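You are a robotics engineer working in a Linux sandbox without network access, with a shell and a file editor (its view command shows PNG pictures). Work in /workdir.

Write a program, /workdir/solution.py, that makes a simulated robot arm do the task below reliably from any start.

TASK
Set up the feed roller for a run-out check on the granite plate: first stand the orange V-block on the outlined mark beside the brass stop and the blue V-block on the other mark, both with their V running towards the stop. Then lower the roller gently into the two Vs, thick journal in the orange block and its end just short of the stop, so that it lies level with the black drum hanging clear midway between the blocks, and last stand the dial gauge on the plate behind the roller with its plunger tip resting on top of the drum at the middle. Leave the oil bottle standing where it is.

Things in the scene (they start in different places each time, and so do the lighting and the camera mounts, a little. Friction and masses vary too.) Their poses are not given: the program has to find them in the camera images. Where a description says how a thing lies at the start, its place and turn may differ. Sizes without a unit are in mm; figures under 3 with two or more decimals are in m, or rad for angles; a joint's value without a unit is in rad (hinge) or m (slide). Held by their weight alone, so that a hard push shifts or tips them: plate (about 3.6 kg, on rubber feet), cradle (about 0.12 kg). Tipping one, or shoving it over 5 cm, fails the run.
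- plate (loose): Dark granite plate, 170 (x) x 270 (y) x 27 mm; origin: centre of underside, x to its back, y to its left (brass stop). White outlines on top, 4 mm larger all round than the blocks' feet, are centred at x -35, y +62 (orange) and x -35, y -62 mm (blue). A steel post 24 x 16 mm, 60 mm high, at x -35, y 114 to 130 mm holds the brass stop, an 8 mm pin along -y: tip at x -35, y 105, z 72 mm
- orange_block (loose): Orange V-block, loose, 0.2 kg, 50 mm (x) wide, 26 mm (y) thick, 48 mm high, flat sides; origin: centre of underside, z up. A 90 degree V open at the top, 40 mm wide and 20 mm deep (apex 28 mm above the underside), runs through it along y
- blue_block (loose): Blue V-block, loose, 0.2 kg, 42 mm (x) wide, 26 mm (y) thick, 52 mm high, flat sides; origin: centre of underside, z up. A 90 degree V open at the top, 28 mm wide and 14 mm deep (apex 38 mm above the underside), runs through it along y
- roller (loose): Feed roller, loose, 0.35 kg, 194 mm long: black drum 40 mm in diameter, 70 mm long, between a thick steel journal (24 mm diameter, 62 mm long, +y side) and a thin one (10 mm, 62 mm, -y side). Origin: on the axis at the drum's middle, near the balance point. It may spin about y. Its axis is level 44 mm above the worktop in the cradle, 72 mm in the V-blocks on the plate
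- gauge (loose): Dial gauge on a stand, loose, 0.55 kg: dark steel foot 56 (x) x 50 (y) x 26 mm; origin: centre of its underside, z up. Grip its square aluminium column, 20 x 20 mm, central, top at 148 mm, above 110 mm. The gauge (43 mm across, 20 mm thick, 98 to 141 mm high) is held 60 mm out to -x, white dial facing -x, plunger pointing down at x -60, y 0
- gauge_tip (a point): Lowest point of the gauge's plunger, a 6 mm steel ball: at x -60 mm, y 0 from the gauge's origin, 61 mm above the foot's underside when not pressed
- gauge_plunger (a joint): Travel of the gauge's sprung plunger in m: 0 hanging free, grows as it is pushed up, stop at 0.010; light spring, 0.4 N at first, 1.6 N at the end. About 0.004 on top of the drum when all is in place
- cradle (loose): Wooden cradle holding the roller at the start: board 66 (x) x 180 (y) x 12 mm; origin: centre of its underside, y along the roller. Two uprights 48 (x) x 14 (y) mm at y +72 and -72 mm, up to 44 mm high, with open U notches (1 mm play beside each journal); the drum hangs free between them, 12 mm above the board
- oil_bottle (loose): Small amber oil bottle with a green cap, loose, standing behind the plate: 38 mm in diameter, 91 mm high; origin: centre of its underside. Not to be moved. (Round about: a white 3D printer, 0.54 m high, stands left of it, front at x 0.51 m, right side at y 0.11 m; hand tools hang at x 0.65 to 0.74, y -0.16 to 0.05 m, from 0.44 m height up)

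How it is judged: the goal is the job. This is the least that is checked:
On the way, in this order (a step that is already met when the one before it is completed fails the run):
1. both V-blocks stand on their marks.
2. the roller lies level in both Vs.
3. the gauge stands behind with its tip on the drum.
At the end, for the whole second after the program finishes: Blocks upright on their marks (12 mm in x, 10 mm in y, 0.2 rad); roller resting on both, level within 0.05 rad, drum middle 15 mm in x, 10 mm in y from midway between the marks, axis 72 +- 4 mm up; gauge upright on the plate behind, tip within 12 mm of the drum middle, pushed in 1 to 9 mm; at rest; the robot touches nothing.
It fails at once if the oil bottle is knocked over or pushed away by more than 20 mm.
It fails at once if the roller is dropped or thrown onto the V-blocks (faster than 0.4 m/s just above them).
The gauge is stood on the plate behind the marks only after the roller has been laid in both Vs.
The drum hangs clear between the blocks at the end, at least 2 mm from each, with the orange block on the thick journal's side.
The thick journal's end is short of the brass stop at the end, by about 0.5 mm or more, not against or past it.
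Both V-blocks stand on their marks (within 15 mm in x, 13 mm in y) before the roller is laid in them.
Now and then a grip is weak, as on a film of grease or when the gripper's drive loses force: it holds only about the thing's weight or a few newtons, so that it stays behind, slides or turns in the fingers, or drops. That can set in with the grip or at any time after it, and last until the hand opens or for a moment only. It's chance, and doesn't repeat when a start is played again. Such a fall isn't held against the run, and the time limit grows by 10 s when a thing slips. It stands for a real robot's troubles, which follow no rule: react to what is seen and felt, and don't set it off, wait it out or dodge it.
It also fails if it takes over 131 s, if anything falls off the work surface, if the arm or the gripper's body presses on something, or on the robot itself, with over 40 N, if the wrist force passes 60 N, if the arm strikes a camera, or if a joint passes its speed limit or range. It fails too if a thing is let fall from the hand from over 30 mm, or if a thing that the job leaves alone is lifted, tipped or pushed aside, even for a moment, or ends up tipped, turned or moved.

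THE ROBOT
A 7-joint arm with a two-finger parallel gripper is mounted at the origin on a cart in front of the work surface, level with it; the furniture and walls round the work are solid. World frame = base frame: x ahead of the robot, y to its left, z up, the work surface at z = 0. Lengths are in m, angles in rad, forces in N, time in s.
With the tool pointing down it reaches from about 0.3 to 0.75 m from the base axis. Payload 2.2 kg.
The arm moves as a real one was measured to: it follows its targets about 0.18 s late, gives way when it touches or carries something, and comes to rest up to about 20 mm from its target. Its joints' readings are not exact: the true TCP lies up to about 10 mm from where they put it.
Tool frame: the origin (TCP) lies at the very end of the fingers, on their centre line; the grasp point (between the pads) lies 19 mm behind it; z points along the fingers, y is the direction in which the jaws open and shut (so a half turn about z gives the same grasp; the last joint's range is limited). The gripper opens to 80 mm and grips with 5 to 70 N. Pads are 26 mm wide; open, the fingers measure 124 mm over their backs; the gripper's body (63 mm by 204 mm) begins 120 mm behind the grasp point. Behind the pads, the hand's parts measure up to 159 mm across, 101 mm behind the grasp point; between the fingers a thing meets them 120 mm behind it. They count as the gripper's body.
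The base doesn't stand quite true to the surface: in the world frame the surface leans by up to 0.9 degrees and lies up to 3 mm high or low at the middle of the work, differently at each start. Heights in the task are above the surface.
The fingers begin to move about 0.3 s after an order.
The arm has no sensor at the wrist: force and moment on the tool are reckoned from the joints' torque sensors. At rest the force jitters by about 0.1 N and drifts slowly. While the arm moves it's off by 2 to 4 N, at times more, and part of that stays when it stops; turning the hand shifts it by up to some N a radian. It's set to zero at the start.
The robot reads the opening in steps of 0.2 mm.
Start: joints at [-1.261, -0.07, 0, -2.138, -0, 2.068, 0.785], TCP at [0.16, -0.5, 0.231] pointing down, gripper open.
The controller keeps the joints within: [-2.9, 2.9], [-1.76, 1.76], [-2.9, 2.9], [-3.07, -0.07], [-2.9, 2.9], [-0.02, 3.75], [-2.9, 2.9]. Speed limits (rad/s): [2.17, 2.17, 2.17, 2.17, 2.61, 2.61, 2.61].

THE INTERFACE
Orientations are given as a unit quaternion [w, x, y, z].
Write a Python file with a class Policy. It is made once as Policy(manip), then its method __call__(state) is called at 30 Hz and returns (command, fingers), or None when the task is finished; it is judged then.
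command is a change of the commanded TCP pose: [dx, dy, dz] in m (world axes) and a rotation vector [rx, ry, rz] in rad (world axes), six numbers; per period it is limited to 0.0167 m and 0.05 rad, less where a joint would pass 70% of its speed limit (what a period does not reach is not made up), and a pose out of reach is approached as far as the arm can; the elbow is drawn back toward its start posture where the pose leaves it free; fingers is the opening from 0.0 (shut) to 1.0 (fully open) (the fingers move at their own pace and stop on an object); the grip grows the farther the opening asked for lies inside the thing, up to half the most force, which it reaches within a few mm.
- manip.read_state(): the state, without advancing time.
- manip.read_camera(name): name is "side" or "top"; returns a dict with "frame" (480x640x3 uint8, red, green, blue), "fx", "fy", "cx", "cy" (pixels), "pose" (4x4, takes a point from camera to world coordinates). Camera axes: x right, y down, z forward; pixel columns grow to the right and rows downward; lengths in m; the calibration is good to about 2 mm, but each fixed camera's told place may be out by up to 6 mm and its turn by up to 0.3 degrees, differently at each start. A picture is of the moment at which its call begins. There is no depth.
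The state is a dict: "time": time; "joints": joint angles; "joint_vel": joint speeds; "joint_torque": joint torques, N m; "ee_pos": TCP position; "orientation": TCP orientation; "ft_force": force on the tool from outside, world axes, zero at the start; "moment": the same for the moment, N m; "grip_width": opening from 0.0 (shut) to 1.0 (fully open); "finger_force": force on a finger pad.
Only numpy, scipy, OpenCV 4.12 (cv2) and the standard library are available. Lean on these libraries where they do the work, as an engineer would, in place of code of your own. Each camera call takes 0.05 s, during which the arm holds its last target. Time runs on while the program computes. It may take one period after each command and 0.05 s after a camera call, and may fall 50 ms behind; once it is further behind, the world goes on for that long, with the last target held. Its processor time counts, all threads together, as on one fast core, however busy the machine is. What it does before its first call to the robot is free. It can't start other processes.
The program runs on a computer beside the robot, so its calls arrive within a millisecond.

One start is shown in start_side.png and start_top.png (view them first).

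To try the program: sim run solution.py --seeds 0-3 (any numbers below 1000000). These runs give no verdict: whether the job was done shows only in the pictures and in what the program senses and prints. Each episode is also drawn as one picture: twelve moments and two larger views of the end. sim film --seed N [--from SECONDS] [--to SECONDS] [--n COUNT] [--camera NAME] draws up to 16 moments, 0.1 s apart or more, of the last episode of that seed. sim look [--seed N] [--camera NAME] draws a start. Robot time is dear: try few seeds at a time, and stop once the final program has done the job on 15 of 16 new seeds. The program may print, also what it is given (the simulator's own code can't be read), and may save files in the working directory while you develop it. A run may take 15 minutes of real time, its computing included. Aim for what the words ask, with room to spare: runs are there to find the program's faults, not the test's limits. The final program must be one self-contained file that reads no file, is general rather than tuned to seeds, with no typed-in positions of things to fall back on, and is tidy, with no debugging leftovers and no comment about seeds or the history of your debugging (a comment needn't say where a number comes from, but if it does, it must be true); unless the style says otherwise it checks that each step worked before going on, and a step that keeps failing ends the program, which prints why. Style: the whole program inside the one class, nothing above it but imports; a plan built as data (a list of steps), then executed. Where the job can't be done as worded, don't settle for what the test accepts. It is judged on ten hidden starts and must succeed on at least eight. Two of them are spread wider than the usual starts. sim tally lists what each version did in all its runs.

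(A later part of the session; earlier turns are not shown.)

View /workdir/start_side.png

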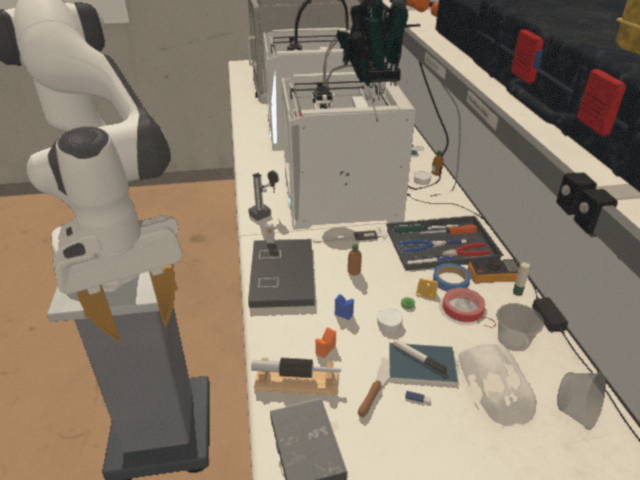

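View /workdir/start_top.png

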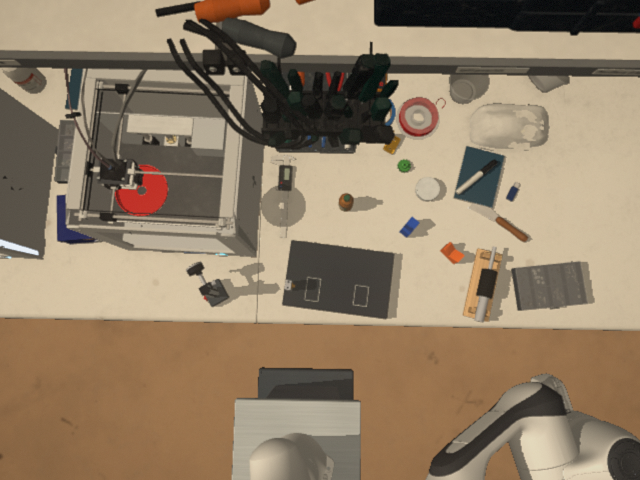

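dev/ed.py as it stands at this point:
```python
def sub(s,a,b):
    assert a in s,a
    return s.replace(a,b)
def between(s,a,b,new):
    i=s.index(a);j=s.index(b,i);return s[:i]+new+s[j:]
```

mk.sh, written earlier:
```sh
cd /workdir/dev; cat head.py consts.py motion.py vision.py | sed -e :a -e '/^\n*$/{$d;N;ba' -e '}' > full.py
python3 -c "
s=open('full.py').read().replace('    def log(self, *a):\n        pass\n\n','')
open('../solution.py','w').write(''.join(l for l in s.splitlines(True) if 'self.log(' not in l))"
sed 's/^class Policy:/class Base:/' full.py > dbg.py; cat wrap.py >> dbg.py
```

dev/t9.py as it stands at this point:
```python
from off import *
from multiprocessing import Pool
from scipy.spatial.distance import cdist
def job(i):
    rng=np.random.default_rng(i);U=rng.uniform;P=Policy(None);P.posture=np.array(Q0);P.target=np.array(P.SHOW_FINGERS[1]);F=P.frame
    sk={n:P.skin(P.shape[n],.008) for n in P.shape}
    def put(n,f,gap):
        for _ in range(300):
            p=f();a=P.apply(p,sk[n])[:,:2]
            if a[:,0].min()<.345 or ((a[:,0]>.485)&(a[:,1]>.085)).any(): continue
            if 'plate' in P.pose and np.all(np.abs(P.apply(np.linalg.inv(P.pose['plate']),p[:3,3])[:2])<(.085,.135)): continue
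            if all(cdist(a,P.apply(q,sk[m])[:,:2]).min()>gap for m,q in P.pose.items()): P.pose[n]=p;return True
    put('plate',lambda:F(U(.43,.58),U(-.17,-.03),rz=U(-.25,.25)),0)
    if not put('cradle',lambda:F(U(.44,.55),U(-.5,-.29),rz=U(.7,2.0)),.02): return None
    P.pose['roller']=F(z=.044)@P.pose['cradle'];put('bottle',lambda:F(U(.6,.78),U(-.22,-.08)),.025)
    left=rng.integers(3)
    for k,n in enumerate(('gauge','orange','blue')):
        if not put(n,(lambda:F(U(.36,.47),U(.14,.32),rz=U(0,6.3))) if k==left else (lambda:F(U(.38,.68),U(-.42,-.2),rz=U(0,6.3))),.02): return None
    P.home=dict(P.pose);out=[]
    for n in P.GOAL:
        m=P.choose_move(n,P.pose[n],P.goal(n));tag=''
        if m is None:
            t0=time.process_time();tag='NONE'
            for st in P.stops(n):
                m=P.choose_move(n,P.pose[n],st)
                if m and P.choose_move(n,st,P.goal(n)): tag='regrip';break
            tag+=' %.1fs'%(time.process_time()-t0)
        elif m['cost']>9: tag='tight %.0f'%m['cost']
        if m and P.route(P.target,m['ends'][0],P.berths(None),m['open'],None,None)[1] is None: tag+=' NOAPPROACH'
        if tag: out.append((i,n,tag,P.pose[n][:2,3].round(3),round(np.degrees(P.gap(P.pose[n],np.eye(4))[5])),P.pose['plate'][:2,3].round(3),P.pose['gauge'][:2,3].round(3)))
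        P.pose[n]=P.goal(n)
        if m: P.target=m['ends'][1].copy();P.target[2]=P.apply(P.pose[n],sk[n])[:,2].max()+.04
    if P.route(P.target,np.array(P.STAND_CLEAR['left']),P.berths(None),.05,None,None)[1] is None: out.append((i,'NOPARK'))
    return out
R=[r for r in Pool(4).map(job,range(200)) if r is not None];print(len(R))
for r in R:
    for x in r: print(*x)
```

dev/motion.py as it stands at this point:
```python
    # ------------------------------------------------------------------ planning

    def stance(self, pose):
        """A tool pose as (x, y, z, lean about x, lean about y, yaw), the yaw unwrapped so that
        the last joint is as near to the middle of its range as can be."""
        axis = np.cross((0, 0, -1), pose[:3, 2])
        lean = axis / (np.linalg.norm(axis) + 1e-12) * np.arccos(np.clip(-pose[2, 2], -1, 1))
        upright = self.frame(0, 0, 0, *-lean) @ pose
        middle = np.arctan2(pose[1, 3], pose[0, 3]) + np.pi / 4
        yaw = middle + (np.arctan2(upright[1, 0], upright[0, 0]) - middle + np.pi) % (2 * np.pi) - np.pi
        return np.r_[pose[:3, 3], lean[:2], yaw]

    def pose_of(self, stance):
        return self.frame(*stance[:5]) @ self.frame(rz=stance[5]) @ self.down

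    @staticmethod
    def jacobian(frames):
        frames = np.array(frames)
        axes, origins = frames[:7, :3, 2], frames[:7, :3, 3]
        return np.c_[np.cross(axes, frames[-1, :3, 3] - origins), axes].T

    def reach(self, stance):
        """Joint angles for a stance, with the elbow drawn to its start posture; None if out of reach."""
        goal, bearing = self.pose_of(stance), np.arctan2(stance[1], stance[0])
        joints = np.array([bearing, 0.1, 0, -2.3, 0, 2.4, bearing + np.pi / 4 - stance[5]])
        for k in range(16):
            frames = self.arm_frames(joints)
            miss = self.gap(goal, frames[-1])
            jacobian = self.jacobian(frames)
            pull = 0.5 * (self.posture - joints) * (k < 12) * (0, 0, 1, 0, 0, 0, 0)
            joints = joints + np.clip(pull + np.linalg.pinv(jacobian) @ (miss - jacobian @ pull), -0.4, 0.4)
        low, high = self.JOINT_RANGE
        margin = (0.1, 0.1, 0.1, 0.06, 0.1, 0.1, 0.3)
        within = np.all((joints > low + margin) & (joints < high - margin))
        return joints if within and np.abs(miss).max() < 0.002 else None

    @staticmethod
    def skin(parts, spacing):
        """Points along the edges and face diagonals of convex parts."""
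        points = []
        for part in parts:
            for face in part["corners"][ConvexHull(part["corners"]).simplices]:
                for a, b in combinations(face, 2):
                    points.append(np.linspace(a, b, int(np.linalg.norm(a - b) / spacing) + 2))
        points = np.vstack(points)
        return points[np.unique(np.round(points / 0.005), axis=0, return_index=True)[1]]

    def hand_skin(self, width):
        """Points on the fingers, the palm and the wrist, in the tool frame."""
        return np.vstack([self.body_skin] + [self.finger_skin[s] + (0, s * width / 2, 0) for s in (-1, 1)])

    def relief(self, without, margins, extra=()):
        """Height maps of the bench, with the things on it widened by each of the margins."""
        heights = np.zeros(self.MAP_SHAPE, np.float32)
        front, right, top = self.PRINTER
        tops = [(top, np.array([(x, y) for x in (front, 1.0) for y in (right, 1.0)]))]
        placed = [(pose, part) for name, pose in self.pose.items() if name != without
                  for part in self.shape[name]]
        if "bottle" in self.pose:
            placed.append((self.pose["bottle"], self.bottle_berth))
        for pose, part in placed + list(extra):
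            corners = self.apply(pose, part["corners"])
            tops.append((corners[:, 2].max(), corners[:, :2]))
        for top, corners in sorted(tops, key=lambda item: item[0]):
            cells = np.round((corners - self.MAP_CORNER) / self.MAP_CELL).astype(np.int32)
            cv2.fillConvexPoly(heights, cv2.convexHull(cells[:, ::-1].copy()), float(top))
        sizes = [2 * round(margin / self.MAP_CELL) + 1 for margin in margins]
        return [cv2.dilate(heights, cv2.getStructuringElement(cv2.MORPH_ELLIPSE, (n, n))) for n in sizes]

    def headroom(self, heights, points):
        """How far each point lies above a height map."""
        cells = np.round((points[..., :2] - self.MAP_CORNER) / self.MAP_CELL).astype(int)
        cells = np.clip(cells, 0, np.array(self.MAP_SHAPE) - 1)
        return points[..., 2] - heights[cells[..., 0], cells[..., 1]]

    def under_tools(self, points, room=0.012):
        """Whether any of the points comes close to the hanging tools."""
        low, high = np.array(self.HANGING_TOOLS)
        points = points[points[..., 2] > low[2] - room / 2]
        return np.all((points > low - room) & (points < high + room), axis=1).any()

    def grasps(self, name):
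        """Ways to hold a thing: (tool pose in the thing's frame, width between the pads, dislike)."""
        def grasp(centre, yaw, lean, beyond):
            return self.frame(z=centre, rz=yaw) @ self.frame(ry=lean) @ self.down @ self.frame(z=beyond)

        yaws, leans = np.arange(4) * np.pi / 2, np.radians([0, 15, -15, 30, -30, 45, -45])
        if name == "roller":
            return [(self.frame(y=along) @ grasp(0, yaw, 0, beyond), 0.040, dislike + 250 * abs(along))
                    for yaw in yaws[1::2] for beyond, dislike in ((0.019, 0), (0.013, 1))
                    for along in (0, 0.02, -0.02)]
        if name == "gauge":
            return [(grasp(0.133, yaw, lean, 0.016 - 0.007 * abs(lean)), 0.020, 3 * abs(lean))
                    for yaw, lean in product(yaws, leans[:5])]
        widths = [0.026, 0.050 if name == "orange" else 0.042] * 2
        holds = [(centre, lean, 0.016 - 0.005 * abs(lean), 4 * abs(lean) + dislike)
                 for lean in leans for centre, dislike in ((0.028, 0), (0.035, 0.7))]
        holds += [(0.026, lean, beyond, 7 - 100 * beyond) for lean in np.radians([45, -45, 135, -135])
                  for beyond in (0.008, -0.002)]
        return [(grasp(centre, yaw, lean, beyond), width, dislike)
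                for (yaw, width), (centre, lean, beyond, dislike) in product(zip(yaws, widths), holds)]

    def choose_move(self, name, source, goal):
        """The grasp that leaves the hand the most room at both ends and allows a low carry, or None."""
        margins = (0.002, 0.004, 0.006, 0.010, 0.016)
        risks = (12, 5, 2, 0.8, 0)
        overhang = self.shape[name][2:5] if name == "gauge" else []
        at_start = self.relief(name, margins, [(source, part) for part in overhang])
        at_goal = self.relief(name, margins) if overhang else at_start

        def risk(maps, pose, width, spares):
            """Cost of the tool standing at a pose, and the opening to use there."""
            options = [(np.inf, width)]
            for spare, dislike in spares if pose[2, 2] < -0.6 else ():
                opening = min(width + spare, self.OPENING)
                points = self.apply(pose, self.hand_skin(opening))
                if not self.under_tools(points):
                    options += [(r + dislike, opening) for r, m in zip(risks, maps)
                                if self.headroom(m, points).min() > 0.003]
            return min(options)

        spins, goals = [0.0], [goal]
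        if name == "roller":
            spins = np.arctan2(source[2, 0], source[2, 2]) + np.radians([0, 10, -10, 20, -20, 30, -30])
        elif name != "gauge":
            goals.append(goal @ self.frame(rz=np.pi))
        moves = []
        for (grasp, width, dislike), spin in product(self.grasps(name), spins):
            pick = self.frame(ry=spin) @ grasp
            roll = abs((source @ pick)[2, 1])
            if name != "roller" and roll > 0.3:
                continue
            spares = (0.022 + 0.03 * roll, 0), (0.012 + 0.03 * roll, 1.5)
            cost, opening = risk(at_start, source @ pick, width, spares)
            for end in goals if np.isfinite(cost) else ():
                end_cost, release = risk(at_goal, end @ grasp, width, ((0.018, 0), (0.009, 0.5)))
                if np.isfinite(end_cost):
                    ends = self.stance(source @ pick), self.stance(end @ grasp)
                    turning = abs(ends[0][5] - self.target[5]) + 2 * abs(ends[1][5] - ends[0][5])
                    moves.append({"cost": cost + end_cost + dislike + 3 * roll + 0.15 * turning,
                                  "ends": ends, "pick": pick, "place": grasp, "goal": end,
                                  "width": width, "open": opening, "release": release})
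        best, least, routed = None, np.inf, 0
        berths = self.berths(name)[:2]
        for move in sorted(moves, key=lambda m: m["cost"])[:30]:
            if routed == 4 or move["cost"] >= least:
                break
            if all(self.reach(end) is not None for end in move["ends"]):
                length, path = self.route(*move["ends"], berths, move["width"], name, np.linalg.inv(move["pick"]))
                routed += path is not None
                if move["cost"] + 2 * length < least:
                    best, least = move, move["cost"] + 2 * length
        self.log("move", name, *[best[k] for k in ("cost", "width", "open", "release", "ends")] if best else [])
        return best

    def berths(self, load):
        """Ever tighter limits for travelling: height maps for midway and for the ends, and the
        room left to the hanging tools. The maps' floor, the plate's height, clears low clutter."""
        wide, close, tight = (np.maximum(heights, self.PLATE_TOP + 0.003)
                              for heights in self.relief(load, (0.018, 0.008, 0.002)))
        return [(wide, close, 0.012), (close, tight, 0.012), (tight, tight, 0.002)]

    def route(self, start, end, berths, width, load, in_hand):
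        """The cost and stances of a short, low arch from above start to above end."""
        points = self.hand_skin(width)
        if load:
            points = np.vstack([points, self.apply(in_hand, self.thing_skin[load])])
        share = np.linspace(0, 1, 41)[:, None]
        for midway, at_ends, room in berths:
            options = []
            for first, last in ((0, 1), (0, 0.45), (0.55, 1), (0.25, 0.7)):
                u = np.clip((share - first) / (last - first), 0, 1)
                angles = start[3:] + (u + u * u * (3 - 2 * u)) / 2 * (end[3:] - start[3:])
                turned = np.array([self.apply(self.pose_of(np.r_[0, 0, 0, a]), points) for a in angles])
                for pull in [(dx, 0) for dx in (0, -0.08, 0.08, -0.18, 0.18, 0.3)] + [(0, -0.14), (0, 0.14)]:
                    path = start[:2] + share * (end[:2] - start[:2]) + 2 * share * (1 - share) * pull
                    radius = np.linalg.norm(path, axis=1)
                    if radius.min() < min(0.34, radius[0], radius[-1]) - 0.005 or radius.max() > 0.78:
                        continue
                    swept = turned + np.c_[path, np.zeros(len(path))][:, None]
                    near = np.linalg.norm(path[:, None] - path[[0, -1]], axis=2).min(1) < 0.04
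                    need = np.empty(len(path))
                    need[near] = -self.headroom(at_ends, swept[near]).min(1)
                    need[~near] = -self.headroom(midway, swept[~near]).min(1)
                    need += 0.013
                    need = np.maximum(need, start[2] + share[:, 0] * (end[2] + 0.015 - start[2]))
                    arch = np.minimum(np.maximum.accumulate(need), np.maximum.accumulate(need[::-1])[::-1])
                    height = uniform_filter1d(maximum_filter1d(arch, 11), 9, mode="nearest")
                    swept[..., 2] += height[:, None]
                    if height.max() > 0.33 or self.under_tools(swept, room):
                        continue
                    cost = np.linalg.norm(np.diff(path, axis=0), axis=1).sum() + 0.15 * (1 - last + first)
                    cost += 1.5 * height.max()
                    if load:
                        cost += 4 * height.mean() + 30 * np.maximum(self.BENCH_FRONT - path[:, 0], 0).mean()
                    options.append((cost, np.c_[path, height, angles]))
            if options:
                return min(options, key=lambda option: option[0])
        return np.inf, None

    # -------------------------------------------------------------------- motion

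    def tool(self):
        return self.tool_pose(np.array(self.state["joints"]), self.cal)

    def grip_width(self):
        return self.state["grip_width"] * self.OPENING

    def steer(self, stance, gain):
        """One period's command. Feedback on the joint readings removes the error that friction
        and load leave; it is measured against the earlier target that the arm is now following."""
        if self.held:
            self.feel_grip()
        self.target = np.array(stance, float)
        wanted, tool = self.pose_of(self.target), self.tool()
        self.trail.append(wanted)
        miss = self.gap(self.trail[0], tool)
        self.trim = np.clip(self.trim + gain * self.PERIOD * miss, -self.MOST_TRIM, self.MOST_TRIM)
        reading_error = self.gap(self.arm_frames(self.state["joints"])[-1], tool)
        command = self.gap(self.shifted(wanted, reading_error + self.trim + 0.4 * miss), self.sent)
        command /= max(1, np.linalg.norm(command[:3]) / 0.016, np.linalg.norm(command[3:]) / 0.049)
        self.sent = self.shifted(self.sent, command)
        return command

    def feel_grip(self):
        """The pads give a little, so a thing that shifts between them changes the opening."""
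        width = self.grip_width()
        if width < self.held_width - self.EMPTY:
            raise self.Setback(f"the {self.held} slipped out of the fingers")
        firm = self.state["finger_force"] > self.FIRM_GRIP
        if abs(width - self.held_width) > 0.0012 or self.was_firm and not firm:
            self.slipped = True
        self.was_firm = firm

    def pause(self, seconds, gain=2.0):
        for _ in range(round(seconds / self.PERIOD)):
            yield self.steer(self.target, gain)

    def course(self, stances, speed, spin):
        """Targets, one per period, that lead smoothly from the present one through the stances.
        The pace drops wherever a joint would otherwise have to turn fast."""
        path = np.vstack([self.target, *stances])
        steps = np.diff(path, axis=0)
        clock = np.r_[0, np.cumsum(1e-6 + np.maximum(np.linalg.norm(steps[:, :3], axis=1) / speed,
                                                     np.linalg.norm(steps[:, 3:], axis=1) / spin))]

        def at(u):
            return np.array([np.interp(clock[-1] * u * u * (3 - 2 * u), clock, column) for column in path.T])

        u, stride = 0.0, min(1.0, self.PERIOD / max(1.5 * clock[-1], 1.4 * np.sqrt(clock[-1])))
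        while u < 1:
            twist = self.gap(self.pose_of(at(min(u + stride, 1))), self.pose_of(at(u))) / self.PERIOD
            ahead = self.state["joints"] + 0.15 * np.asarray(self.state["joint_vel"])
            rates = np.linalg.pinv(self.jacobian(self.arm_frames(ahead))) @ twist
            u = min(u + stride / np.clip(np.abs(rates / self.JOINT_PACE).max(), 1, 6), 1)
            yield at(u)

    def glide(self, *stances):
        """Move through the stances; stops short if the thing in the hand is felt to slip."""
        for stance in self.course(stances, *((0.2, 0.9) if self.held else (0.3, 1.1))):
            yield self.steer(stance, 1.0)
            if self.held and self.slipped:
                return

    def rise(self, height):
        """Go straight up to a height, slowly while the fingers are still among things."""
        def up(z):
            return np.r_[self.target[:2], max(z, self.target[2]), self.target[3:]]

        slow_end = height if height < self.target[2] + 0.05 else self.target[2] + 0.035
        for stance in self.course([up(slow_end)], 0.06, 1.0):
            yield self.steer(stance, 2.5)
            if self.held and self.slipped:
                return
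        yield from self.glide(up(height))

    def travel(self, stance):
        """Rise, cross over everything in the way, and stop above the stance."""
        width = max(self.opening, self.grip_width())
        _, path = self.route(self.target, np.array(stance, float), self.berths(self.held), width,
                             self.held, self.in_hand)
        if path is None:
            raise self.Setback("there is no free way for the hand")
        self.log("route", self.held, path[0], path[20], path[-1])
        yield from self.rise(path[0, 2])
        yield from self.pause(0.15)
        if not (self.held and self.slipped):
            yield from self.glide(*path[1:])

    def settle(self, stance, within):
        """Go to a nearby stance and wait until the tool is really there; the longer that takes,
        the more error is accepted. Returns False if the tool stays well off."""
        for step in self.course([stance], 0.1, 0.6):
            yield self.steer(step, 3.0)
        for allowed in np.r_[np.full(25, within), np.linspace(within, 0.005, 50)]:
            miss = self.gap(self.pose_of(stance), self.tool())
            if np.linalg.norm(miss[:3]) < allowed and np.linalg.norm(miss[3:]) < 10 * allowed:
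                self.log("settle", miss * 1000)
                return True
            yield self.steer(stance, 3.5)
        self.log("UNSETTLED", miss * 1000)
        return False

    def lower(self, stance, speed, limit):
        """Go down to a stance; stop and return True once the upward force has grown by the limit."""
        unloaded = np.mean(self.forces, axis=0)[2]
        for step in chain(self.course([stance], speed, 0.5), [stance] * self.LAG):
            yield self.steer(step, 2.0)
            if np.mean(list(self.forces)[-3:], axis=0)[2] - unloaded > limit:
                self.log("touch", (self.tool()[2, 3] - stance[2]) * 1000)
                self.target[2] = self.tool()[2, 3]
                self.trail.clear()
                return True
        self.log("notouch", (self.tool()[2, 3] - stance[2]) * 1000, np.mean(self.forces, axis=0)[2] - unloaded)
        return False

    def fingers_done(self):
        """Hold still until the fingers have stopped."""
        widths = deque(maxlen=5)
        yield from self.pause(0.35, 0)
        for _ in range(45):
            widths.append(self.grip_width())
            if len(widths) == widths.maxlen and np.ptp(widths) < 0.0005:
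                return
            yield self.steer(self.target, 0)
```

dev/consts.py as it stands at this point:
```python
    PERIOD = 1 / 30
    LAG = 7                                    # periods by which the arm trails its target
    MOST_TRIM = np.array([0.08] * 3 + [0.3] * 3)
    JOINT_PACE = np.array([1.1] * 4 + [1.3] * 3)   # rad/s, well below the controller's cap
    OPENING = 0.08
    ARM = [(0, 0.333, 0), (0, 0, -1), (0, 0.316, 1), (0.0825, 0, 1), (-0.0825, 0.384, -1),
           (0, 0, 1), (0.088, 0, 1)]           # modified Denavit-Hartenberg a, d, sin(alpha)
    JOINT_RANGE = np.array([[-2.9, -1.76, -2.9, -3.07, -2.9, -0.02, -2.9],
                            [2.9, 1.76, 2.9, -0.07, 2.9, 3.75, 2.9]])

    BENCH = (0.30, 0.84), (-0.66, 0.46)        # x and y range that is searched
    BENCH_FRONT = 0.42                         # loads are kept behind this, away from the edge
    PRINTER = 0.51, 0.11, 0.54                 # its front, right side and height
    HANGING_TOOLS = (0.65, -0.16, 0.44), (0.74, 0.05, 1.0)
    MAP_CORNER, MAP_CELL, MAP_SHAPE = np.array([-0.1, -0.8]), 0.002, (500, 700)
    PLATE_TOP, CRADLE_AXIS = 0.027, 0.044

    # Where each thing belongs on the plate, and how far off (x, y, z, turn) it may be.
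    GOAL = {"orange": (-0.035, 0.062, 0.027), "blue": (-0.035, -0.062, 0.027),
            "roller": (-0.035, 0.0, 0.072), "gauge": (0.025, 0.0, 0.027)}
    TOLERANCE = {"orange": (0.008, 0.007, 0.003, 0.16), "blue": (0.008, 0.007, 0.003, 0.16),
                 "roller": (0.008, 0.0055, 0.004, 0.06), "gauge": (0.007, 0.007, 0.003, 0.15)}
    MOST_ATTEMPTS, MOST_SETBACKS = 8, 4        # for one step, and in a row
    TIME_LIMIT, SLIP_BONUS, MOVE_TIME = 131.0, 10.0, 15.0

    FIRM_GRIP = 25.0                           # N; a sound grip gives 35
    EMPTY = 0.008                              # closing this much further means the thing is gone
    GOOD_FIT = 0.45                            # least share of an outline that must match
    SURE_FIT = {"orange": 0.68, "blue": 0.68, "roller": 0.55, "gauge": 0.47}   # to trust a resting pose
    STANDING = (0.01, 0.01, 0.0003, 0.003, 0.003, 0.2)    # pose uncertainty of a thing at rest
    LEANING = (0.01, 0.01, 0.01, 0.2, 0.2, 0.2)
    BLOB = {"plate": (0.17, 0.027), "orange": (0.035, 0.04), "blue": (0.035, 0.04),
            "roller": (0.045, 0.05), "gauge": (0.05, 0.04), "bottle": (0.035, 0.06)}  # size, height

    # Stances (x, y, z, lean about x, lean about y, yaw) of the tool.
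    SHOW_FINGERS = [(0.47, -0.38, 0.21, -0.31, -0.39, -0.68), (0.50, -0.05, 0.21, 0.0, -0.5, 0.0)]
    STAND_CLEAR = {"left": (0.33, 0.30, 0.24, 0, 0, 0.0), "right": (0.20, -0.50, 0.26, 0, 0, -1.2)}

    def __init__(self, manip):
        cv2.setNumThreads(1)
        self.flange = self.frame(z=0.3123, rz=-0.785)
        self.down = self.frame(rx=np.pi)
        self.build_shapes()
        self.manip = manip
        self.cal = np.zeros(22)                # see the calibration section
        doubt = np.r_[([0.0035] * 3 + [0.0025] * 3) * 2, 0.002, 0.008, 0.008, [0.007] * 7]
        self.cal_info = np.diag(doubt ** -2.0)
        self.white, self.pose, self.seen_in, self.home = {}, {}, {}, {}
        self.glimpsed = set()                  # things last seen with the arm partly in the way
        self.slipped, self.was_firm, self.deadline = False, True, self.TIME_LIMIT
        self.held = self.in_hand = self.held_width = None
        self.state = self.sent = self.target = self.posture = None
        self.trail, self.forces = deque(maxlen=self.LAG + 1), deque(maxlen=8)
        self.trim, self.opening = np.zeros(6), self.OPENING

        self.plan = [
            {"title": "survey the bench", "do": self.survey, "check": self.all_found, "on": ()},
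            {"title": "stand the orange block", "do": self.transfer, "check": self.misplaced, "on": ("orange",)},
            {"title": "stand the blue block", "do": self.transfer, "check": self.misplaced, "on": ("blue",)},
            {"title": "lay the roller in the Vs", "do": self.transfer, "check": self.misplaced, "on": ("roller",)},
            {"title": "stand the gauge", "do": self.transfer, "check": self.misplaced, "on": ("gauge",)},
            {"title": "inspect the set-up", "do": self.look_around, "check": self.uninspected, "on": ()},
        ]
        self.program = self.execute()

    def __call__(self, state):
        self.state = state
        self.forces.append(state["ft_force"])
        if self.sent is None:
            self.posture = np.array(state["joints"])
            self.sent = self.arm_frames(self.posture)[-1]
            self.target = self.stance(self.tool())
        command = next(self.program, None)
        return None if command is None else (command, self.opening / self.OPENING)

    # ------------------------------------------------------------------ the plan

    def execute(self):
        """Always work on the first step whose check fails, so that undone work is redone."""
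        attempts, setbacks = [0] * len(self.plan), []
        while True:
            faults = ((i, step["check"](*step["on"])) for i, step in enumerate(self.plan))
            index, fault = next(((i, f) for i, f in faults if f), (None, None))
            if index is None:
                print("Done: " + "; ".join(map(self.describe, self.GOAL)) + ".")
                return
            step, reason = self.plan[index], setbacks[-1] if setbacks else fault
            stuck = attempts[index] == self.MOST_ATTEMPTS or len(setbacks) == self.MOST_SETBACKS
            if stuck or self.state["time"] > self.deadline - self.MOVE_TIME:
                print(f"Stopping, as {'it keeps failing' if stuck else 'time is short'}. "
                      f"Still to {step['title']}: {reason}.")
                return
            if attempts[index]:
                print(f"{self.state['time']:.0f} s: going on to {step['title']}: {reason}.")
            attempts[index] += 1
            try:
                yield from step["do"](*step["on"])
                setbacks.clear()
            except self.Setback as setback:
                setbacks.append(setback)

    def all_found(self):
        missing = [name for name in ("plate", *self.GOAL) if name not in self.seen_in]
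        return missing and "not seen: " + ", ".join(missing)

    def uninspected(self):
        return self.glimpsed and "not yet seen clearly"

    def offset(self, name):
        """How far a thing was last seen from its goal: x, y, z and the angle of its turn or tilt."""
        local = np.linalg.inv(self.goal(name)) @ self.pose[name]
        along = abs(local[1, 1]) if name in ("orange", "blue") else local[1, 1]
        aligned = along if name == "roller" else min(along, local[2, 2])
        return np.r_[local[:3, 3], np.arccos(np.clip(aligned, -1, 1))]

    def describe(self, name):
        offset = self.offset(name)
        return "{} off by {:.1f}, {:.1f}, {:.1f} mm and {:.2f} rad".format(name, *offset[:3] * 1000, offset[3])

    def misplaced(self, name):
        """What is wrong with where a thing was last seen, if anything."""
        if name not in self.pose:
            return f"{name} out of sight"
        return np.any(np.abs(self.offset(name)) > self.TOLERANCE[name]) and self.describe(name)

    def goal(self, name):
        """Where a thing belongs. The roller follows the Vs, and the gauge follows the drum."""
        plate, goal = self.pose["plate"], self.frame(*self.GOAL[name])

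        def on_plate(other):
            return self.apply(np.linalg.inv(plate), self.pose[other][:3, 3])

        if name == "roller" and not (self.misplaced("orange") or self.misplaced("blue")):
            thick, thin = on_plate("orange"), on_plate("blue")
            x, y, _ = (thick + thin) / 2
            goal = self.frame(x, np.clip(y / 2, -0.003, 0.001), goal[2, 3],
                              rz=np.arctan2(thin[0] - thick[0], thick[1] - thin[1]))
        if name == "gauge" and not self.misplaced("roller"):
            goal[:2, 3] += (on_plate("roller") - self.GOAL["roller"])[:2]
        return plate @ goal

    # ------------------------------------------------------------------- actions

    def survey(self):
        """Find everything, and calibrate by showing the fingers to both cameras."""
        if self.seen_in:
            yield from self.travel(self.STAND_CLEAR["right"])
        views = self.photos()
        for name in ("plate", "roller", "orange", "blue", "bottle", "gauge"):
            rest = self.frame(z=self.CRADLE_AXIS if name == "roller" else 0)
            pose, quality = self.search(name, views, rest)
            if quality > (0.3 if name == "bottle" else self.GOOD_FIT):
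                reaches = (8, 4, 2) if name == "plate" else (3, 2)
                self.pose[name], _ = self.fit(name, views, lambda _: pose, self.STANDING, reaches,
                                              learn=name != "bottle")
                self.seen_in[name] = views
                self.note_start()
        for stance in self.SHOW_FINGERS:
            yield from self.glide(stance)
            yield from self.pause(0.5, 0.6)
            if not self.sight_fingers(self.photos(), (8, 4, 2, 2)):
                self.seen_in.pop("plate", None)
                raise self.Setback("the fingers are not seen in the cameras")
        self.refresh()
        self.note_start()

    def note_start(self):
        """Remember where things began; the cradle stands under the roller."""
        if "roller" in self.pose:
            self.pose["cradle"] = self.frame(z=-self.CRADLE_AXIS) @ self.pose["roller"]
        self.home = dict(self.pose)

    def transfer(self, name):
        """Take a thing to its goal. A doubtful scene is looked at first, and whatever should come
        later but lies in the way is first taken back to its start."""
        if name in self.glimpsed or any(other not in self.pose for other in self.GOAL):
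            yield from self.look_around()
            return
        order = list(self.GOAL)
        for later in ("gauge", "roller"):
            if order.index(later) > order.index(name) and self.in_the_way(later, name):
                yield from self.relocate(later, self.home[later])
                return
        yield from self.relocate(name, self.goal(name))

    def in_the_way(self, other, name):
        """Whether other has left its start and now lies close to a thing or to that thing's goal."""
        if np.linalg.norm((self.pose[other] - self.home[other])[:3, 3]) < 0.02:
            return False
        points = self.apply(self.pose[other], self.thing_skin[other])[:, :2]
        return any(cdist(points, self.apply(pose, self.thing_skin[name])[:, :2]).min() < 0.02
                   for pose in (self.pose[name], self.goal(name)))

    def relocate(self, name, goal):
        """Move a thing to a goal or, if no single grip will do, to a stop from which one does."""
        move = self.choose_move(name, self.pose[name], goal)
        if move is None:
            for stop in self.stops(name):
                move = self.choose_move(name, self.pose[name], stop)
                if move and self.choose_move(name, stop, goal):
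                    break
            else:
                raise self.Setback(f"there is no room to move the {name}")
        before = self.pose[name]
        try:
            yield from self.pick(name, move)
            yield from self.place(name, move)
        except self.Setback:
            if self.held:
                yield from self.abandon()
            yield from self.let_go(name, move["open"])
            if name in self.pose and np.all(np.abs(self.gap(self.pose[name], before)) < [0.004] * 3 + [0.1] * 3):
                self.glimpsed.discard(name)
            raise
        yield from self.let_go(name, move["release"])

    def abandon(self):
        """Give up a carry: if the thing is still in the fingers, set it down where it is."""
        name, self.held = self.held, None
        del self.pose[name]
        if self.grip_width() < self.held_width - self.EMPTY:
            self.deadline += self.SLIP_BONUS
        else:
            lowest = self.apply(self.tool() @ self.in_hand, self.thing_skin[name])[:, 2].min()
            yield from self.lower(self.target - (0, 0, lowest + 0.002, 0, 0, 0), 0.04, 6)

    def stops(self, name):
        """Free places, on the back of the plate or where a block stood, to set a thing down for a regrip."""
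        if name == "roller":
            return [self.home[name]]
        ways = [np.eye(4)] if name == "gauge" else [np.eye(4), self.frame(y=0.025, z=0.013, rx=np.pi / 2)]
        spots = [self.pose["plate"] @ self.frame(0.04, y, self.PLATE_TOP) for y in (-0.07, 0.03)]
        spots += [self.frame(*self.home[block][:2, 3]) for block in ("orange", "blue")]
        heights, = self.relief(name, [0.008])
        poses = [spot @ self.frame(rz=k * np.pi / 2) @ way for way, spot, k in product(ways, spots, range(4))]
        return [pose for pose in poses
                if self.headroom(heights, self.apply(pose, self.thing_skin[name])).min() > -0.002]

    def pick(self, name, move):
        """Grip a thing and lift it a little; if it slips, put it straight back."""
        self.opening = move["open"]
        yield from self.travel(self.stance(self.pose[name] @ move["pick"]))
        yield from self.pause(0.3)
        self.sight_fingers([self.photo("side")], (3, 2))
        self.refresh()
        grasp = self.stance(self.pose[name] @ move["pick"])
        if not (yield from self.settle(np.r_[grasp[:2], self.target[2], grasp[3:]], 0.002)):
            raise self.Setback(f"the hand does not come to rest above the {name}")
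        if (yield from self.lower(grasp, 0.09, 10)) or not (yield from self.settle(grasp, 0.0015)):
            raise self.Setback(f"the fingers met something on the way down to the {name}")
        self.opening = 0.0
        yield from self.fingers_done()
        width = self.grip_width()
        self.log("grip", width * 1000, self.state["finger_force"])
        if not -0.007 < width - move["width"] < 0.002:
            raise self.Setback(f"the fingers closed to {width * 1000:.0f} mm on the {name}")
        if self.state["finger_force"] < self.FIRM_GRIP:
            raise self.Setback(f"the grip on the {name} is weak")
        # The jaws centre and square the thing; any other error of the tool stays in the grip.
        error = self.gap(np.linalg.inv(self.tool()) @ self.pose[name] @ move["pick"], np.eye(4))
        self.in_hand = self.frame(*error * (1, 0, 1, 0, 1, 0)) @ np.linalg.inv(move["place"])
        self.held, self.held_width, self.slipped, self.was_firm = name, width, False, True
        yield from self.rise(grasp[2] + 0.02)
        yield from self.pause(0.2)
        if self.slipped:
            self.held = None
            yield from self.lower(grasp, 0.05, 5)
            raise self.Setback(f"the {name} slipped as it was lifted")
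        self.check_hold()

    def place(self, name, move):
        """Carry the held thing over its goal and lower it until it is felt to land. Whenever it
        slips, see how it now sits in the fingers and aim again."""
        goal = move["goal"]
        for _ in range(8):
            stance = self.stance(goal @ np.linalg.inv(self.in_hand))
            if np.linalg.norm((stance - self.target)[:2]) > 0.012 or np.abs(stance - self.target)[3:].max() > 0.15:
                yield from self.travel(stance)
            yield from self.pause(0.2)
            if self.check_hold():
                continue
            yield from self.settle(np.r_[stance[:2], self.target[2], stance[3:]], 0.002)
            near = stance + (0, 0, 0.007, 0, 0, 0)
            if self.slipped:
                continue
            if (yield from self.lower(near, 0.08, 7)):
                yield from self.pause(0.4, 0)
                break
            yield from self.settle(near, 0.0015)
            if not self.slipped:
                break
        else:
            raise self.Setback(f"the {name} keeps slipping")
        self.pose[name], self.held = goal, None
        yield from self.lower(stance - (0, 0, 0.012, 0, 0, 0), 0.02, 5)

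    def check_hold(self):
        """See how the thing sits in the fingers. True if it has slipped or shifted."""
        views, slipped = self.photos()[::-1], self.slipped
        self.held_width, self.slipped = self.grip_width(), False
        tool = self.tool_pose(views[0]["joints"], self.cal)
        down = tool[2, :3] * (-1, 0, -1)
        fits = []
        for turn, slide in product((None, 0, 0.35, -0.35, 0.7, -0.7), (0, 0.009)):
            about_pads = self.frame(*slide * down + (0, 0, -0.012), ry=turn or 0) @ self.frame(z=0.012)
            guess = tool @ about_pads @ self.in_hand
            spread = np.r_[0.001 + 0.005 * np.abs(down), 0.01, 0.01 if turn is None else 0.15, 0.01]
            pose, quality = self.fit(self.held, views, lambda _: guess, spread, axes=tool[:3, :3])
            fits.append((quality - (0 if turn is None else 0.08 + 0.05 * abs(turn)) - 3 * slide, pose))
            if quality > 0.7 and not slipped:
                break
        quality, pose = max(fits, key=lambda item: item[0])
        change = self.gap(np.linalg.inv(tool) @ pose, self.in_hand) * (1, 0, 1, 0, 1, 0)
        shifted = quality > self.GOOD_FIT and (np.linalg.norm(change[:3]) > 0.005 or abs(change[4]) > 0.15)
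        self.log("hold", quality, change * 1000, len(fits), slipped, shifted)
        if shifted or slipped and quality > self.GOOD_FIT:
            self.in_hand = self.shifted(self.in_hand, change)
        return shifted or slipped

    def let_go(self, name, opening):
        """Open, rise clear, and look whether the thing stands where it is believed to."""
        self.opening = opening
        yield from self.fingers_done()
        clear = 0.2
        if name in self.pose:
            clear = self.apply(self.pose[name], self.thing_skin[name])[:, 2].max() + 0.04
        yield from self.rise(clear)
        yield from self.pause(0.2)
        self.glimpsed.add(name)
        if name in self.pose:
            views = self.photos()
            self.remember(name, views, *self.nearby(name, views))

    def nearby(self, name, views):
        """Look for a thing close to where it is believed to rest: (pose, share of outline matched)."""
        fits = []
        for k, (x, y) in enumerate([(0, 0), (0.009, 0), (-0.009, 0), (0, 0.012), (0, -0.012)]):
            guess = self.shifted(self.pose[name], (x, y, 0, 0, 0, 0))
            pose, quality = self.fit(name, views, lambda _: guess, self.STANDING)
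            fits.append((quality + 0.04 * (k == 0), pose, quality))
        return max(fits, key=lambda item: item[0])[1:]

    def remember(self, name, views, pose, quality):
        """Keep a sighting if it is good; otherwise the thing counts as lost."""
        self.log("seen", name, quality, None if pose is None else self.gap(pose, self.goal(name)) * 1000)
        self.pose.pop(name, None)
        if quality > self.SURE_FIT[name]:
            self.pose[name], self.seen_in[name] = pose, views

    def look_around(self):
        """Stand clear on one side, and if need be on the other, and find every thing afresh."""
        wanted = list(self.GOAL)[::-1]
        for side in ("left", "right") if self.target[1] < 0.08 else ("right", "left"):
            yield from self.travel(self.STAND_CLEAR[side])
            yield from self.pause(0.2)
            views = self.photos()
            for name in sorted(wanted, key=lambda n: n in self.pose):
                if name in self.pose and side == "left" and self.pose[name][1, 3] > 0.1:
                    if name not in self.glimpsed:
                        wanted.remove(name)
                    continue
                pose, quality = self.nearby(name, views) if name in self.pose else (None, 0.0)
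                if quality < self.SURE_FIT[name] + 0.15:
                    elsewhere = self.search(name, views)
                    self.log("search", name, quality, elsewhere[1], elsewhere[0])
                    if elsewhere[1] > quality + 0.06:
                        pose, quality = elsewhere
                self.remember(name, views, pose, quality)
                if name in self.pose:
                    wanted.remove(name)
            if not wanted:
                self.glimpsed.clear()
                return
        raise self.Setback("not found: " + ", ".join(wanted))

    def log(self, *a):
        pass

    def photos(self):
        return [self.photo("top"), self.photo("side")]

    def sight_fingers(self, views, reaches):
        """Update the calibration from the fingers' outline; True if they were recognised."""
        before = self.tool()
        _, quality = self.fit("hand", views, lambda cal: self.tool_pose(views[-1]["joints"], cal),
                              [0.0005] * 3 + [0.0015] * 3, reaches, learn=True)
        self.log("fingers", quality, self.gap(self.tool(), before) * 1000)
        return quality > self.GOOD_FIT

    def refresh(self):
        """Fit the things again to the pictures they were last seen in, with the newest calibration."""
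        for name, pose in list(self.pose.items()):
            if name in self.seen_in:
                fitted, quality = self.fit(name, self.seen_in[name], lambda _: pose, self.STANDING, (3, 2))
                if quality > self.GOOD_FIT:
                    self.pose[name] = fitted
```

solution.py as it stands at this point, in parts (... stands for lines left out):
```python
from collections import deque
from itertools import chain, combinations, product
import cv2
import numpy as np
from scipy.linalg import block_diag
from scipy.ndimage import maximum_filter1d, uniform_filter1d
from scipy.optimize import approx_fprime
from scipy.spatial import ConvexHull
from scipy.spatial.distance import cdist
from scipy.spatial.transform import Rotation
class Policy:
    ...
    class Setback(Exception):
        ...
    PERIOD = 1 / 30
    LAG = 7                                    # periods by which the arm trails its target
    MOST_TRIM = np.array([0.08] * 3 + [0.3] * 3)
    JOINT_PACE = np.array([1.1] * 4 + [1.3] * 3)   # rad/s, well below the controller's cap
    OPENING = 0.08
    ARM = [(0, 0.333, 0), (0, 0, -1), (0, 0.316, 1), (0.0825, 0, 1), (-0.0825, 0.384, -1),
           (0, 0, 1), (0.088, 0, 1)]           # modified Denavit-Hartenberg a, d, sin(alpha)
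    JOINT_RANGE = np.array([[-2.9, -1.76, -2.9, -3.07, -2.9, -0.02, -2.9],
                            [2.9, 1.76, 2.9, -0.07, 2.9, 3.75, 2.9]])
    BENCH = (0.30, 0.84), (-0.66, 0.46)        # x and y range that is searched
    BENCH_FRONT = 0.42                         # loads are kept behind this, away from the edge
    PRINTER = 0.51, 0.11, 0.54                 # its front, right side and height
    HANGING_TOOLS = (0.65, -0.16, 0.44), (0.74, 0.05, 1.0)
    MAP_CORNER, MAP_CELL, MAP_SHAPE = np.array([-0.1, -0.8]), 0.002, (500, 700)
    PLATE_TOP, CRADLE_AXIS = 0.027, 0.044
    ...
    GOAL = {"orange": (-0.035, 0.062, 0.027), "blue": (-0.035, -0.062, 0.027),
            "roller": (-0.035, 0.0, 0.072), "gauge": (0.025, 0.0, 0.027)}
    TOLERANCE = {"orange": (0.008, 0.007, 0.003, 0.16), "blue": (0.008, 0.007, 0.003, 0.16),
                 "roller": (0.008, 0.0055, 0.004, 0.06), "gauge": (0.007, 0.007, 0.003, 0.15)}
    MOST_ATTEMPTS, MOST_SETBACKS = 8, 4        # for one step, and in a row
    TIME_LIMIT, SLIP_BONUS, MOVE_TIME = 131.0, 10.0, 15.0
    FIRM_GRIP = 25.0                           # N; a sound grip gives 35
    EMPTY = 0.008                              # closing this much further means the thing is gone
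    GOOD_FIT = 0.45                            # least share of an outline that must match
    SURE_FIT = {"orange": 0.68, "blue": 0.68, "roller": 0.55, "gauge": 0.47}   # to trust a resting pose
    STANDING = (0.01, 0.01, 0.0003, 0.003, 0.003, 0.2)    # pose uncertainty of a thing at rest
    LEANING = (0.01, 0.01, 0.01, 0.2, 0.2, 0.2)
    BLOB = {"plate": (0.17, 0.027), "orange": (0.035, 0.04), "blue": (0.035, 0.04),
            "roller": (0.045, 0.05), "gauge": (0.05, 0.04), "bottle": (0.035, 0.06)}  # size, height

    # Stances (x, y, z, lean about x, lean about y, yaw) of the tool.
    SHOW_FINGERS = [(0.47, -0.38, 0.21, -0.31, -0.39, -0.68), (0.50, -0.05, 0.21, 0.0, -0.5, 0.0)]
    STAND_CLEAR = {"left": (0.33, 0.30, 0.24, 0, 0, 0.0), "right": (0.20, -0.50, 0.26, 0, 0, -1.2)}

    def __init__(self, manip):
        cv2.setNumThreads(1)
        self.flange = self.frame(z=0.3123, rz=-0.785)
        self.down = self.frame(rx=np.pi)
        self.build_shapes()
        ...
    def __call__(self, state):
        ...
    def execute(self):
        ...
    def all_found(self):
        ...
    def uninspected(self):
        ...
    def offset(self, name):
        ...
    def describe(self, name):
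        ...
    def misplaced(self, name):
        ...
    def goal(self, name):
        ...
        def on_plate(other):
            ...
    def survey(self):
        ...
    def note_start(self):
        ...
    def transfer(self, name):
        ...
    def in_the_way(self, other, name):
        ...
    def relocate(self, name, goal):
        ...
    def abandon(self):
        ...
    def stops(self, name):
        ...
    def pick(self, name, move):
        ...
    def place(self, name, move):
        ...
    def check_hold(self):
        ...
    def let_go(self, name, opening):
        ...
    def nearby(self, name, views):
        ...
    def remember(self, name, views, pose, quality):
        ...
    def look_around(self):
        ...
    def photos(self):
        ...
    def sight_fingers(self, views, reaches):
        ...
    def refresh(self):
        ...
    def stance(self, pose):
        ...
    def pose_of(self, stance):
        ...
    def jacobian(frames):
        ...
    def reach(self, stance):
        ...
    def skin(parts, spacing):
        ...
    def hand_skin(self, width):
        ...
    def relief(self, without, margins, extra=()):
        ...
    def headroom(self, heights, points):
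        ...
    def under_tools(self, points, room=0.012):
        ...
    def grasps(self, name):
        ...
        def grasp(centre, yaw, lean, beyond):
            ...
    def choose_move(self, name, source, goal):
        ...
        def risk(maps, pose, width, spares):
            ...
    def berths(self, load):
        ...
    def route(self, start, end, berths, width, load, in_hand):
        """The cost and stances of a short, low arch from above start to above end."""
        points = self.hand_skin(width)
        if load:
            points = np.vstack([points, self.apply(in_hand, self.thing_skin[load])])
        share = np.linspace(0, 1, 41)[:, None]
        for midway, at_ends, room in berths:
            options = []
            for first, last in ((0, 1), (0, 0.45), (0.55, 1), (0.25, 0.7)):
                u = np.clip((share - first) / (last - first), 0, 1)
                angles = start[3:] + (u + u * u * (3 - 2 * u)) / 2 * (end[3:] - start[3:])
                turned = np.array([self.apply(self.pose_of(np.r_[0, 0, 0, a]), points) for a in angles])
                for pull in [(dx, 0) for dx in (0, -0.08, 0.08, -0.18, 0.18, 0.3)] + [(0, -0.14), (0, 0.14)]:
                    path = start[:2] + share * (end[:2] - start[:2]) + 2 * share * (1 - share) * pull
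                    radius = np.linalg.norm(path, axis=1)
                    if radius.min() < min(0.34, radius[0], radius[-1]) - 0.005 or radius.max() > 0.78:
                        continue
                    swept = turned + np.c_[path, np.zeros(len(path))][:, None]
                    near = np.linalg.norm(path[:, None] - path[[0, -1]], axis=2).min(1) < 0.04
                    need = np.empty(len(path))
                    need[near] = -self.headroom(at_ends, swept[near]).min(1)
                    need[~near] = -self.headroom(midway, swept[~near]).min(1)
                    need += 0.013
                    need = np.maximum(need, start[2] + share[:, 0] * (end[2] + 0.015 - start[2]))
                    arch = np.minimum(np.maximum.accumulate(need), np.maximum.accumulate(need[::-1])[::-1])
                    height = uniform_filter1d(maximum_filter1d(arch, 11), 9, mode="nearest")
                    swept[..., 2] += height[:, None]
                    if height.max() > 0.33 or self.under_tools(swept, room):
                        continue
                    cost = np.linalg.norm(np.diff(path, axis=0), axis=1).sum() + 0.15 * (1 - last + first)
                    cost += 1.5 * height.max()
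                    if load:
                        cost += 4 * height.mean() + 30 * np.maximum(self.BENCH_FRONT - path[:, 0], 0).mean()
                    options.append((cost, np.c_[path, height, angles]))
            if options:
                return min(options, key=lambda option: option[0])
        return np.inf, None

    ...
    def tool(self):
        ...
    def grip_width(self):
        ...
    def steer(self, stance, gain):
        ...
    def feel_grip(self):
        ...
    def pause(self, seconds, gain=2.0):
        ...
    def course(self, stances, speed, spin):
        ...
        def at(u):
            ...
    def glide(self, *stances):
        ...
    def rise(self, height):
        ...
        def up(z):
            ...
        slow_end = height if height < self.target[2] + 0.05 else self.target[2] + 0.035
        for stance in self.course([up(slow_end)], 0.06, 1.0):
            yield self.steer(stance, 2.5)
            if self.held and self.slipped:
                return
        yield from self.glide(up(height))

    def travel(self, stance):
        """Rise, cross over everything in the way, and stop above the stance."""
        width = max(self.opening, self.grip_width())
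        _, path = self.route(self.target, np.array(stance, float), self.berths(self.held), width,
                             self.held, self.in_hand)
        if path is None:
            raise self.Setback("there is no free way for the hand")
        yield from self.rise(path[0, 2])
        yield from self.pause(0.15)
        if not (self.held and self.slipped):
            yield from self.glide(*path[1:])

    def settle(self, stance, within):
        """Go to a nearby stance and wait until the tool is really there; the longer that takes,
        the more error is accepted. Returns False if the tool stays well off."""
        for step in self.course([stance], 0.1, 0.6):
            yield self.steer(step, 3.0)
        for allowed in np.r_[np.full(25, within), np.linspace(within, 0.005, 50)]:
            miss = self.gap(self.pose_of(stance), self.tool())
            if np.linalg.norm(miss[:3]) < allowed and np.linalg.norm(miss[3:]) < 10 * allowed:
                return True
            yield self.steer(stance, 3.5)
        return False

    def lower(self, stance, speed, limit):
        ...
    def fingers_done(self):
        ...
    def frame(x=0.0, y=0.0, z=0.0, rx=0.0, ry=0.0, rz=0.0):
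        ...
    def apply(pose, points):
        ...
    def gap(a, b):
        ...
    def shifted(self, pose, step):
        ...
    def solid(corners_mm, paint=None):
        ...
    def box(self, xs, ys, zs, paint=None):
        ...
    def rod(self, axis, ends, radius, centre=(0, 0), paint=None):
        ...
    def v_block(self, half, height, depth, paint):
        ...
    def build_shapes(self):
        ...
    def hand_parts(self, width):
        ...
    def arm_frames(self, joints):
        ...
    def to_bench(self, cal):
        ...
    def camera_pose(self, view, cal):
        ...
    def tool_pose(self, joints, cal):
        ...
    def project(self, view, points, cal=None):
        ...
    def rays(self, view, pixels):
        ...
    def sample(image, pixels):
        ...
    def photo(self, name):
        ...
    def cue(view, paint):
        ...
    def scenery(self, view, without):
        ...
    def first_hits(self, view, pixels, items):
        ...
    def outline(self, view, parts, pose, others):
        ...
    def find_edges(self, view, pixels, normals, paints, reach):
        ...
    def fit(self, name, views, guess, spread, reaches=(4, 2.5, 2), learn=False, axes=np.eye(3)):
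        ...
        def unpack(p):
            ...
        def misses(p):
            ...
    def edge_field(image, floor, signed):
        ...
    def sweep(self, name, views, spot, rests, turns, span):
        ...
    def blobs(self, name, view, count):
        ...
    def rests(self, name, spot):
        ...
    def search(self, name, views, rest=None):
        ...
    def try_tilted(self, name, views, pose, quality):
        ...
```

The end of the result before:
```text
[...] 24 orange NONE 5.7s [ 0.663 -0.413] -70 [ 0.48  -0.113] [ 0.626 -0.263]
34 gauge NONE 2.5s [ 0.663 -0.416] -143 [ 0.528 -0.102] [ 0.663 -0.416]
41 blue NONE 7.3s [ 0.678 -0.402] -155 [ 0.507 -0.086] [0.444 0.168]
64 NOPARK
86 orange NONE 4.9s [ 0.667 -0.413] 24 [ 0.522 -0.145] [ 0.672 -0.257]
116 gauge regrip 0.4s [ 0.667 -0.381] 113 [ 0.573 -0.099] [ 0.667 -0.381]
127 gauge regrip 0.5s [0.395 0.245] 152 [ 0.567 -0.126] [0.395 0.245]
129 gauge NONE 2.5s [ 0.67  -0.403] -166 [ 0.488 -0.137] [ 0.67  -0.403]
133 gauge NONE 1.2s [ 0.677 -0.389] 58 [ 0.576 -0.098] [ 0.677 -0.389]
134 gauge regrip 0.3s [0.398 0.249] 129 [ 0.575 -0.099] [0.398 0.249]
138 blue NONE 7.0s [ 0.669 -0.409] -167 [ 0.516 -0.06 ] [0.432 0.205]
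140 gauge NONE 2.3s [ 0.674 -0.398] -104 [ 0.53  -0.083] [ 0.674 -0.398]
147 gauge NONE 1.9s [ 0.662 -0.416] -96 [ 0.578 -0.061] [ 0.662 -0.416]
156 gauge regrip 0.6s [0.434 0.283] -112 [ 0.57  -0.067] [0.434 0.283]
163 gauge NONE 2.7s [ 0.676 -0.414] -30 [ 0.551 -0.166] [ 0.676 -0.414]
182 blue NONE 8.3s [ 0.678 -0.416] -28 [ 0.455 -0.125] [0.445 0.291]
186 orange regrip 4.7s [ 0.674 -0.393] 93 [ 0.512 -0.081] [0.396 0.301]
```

```bash
cd /workdir/dev; python3 - <<'E'
from ed import *
s=open('motion.py').read()
s=sub(s,"if radius.min() < min(0.34, radius[0], radius[-1]) - 0.005 or radius.max() > 0.78:","if radius.min() < min(0.335, *radius[[0, -1]] - 0.005) or radius.max() > max(0.78, *radius[[0, -1]]):")
s=between(s,"    def travel(","    def settle(",'''    def legs(self, end, width):
        """Paths from the present target to above a stance: direct, or else by way of a hub."""
        berths = self.berths(self.held)

        def path(a, b, tiers):
            return self.route(a, b, tiers, width, self.held, self.in_hand)[1]

        for tiers in (berths[:2], berths[2:]):
            if (direct := path(self.target, end, tiers)) is not None:
                return [direct]
            for hub, yaw in product(self.HUBS, (self.target[5], end[5])):
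                first = path(self.target, np.r_[hub, 0, 0, yaw], tiers)
                if first is not None and (second := path(first[-1], end, tiers)) is not None:
                    return [first, second]
        raise self.Setback("there is no free way for the hand")

    def travel(self, stance):
        """Rise, cross over everything in the way, and stop above the stance."""
        for path in self.legs(np.array(stance, float), max(self.opening, self.grip_width())):
            self.log("route", self.held, path[0], path[20], path[-1])
            yield from self.rise(path[0, 2])
            yield from self.pause(0.15)
            if not (self.held and self.slipped):
                yield from self.glide(*path[1:])
            if self.held and self.slipped:
                return

''')
open('motion.py','w').write(s)
s=open('consts.py').read()
s=sub(s,"    STAND_CLEAR =","    HUBS = [(0.40, -0.08, 0.15), (0.46, -0.30, 0.15)]      # open space, for a detour\n    STAND_CLEAR =")
open('consts.py','w').write(s)
s=open('t9.py').read()
s=sub(s,"P.route(P.target,m['ends'][0],P.berths(None),m['open'],None,None)[1] is None","bad(P,m['ends'][0],m['open'])")
s=sub(s,"P.route(P.target,np.array(P.STAND_CLEAR['left']),P.berths(None),.05,None,None)[1] is None","bad(P,np.array(P.STAND_CLEAR['left']),.05)")
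s=sub(s,"def job","def bad(P,e,w):\n    try: P.legs(e,w)\n    except P.Setback: return True\ndef job")
open('t9.py','w').write(s)
E
sh mk.sh; OMP_NUM_THREADS=1 python3 t9.py; awk 'length>120' ../solution.py; grep -n "log" ../solution.py
```

```text
200
1 gauge tight 14 [0.389 0.275] 101 [ 0.572 -0.126] [0.389 0.275]
16 orange  NOAPPROACH [ 0.675 -0.274] 59 [ 0.515 -0.11 ] [ 0.621 -0.379]
16 blue  NOAPPROACH [0.403 0.19 ] -15 [ 0.515 -0.11 ] [ 0.621 -0.379]
17 NOPARK
64 NOPARK
116 gauge regrip 0.4s [ 0.667 -0.381] 113 [ 0.573 -0.099] [ 0.667 -0.381]
127 gauge regrip 0.5s [0.395 0.245] 152 [ 0.567 -0.126] [0.395 0.245]
134 gauge regrip 0.3s [0.398 0.249] 129 [ 0.575 -0.099] [0.398 0.249]
156 gauge regrip 0.6s [0.434 0.283] -112 [ 0.57  -0.067] [0.434 0.283]
                    if radius.min() < min(0.335, *radius[[0, -1]] - 0.005) or radius.max() > max(0.78, *radius[[0, -1]]):
915:                "dark": lambda: -0.6 * np.log(total / 3),
```

```bash
cd /workdir/dev; python3 - <<'E'
from ed import *
s=open('motion.py').read()
s=sub(s,"""                    if radius.min() < min(0.335, *radius[[0, -1]] - 0.005) or radius.max() > max(0.78, *radius[[0, -1]]):
""","""                    ends = radius[[0, -1]]
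                    if radius.min() < min(0.34, *ends) - 0.005 or radius.max() > max(0.78, *ends):
""")
s=sub(s,"def risk(maps, pose, width, spares):","def risk(maps, thing, grasp, width, spares):")
s=sub(s,'''"""Cost of the tool standing at a pose, and the opening to use there."""
''','''"""Cost of holding the thing at a pose and of rising from there, and the opening to use."""
            pose = thing @ grasp
            retreat = (0, 0, self.above(name, thing) - pose[2, 3])
''')
s=sub(s,"if not self.under_tools(points):","if not self.under_tools(points + retreat):")
s=sub(s,"risk(at_start, source @ pick, width","risk(at_start, source, pick, width");s=sub(s,"risk(at_goal, end @ grasp, width","risk(at_goal, end, grasp, width")
s=sub(s,"    def grasps(",'''    def above(self, name, pose):
        """The height at which the fingertips are clear of a thing."""
        return self.apply(pose, self.thing_skin[name])[:, 2].max() + (0.018 if name == "gauge" else 0.035)

    def grasps(''')
open('motion.py','w').write(s)
s=open('consts.py').read()
s=between(s,"        clear = 0.2\n","        yield from self.rise(clear)",'''        clear = self.above(name, self.pose[name]) if name in self.pose else 0.19
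        hand = self.apply(self.tool(), self.hand_skin(opening))
        while clear > self.target[2] and self.under_tools(hand + (0, 0, clear - self.target[2]), 0.008):
            clear -= 0.005
''')
open('consts.py','w').write(s)
s=open('t9.py').read()
s=sub(s,"P.apply(P.pose[n],sk[n])[:,2].max()+.04","P.above(n,P.pose[n])")
s=sub(s,"        if tag: out","        if 'NOAPP' in tag: print(P.target,m['ends'])\n        if tag: out")
open('t9.py','w').write(s)
E
sh mk.sh; OMP_NUM_THREADS=1 python3 t9.py
```

```text
200
1 gauge tight 14 [0.389 0.275] 101 [ 0.572 -0.126] [0.389 0.275]
116 gauge regrip 0.4s [ 0.667 -0.381] 113 [ 0.573 -0.099] [ 0.667 -0.381]
127 gauge regrip 0.4s [0.395 0.245] 152 [ 0.567 -0.126] [0.395 0.245]
134 gauge regrip 0.3s [0.398 0.249] 129 [ 0.575 -0.099] [0.398 0.249]
156 gauge regrip 0.6s [0.434 0.283] -112 [ 0.57  -0.067] [0.434 0.283]
```

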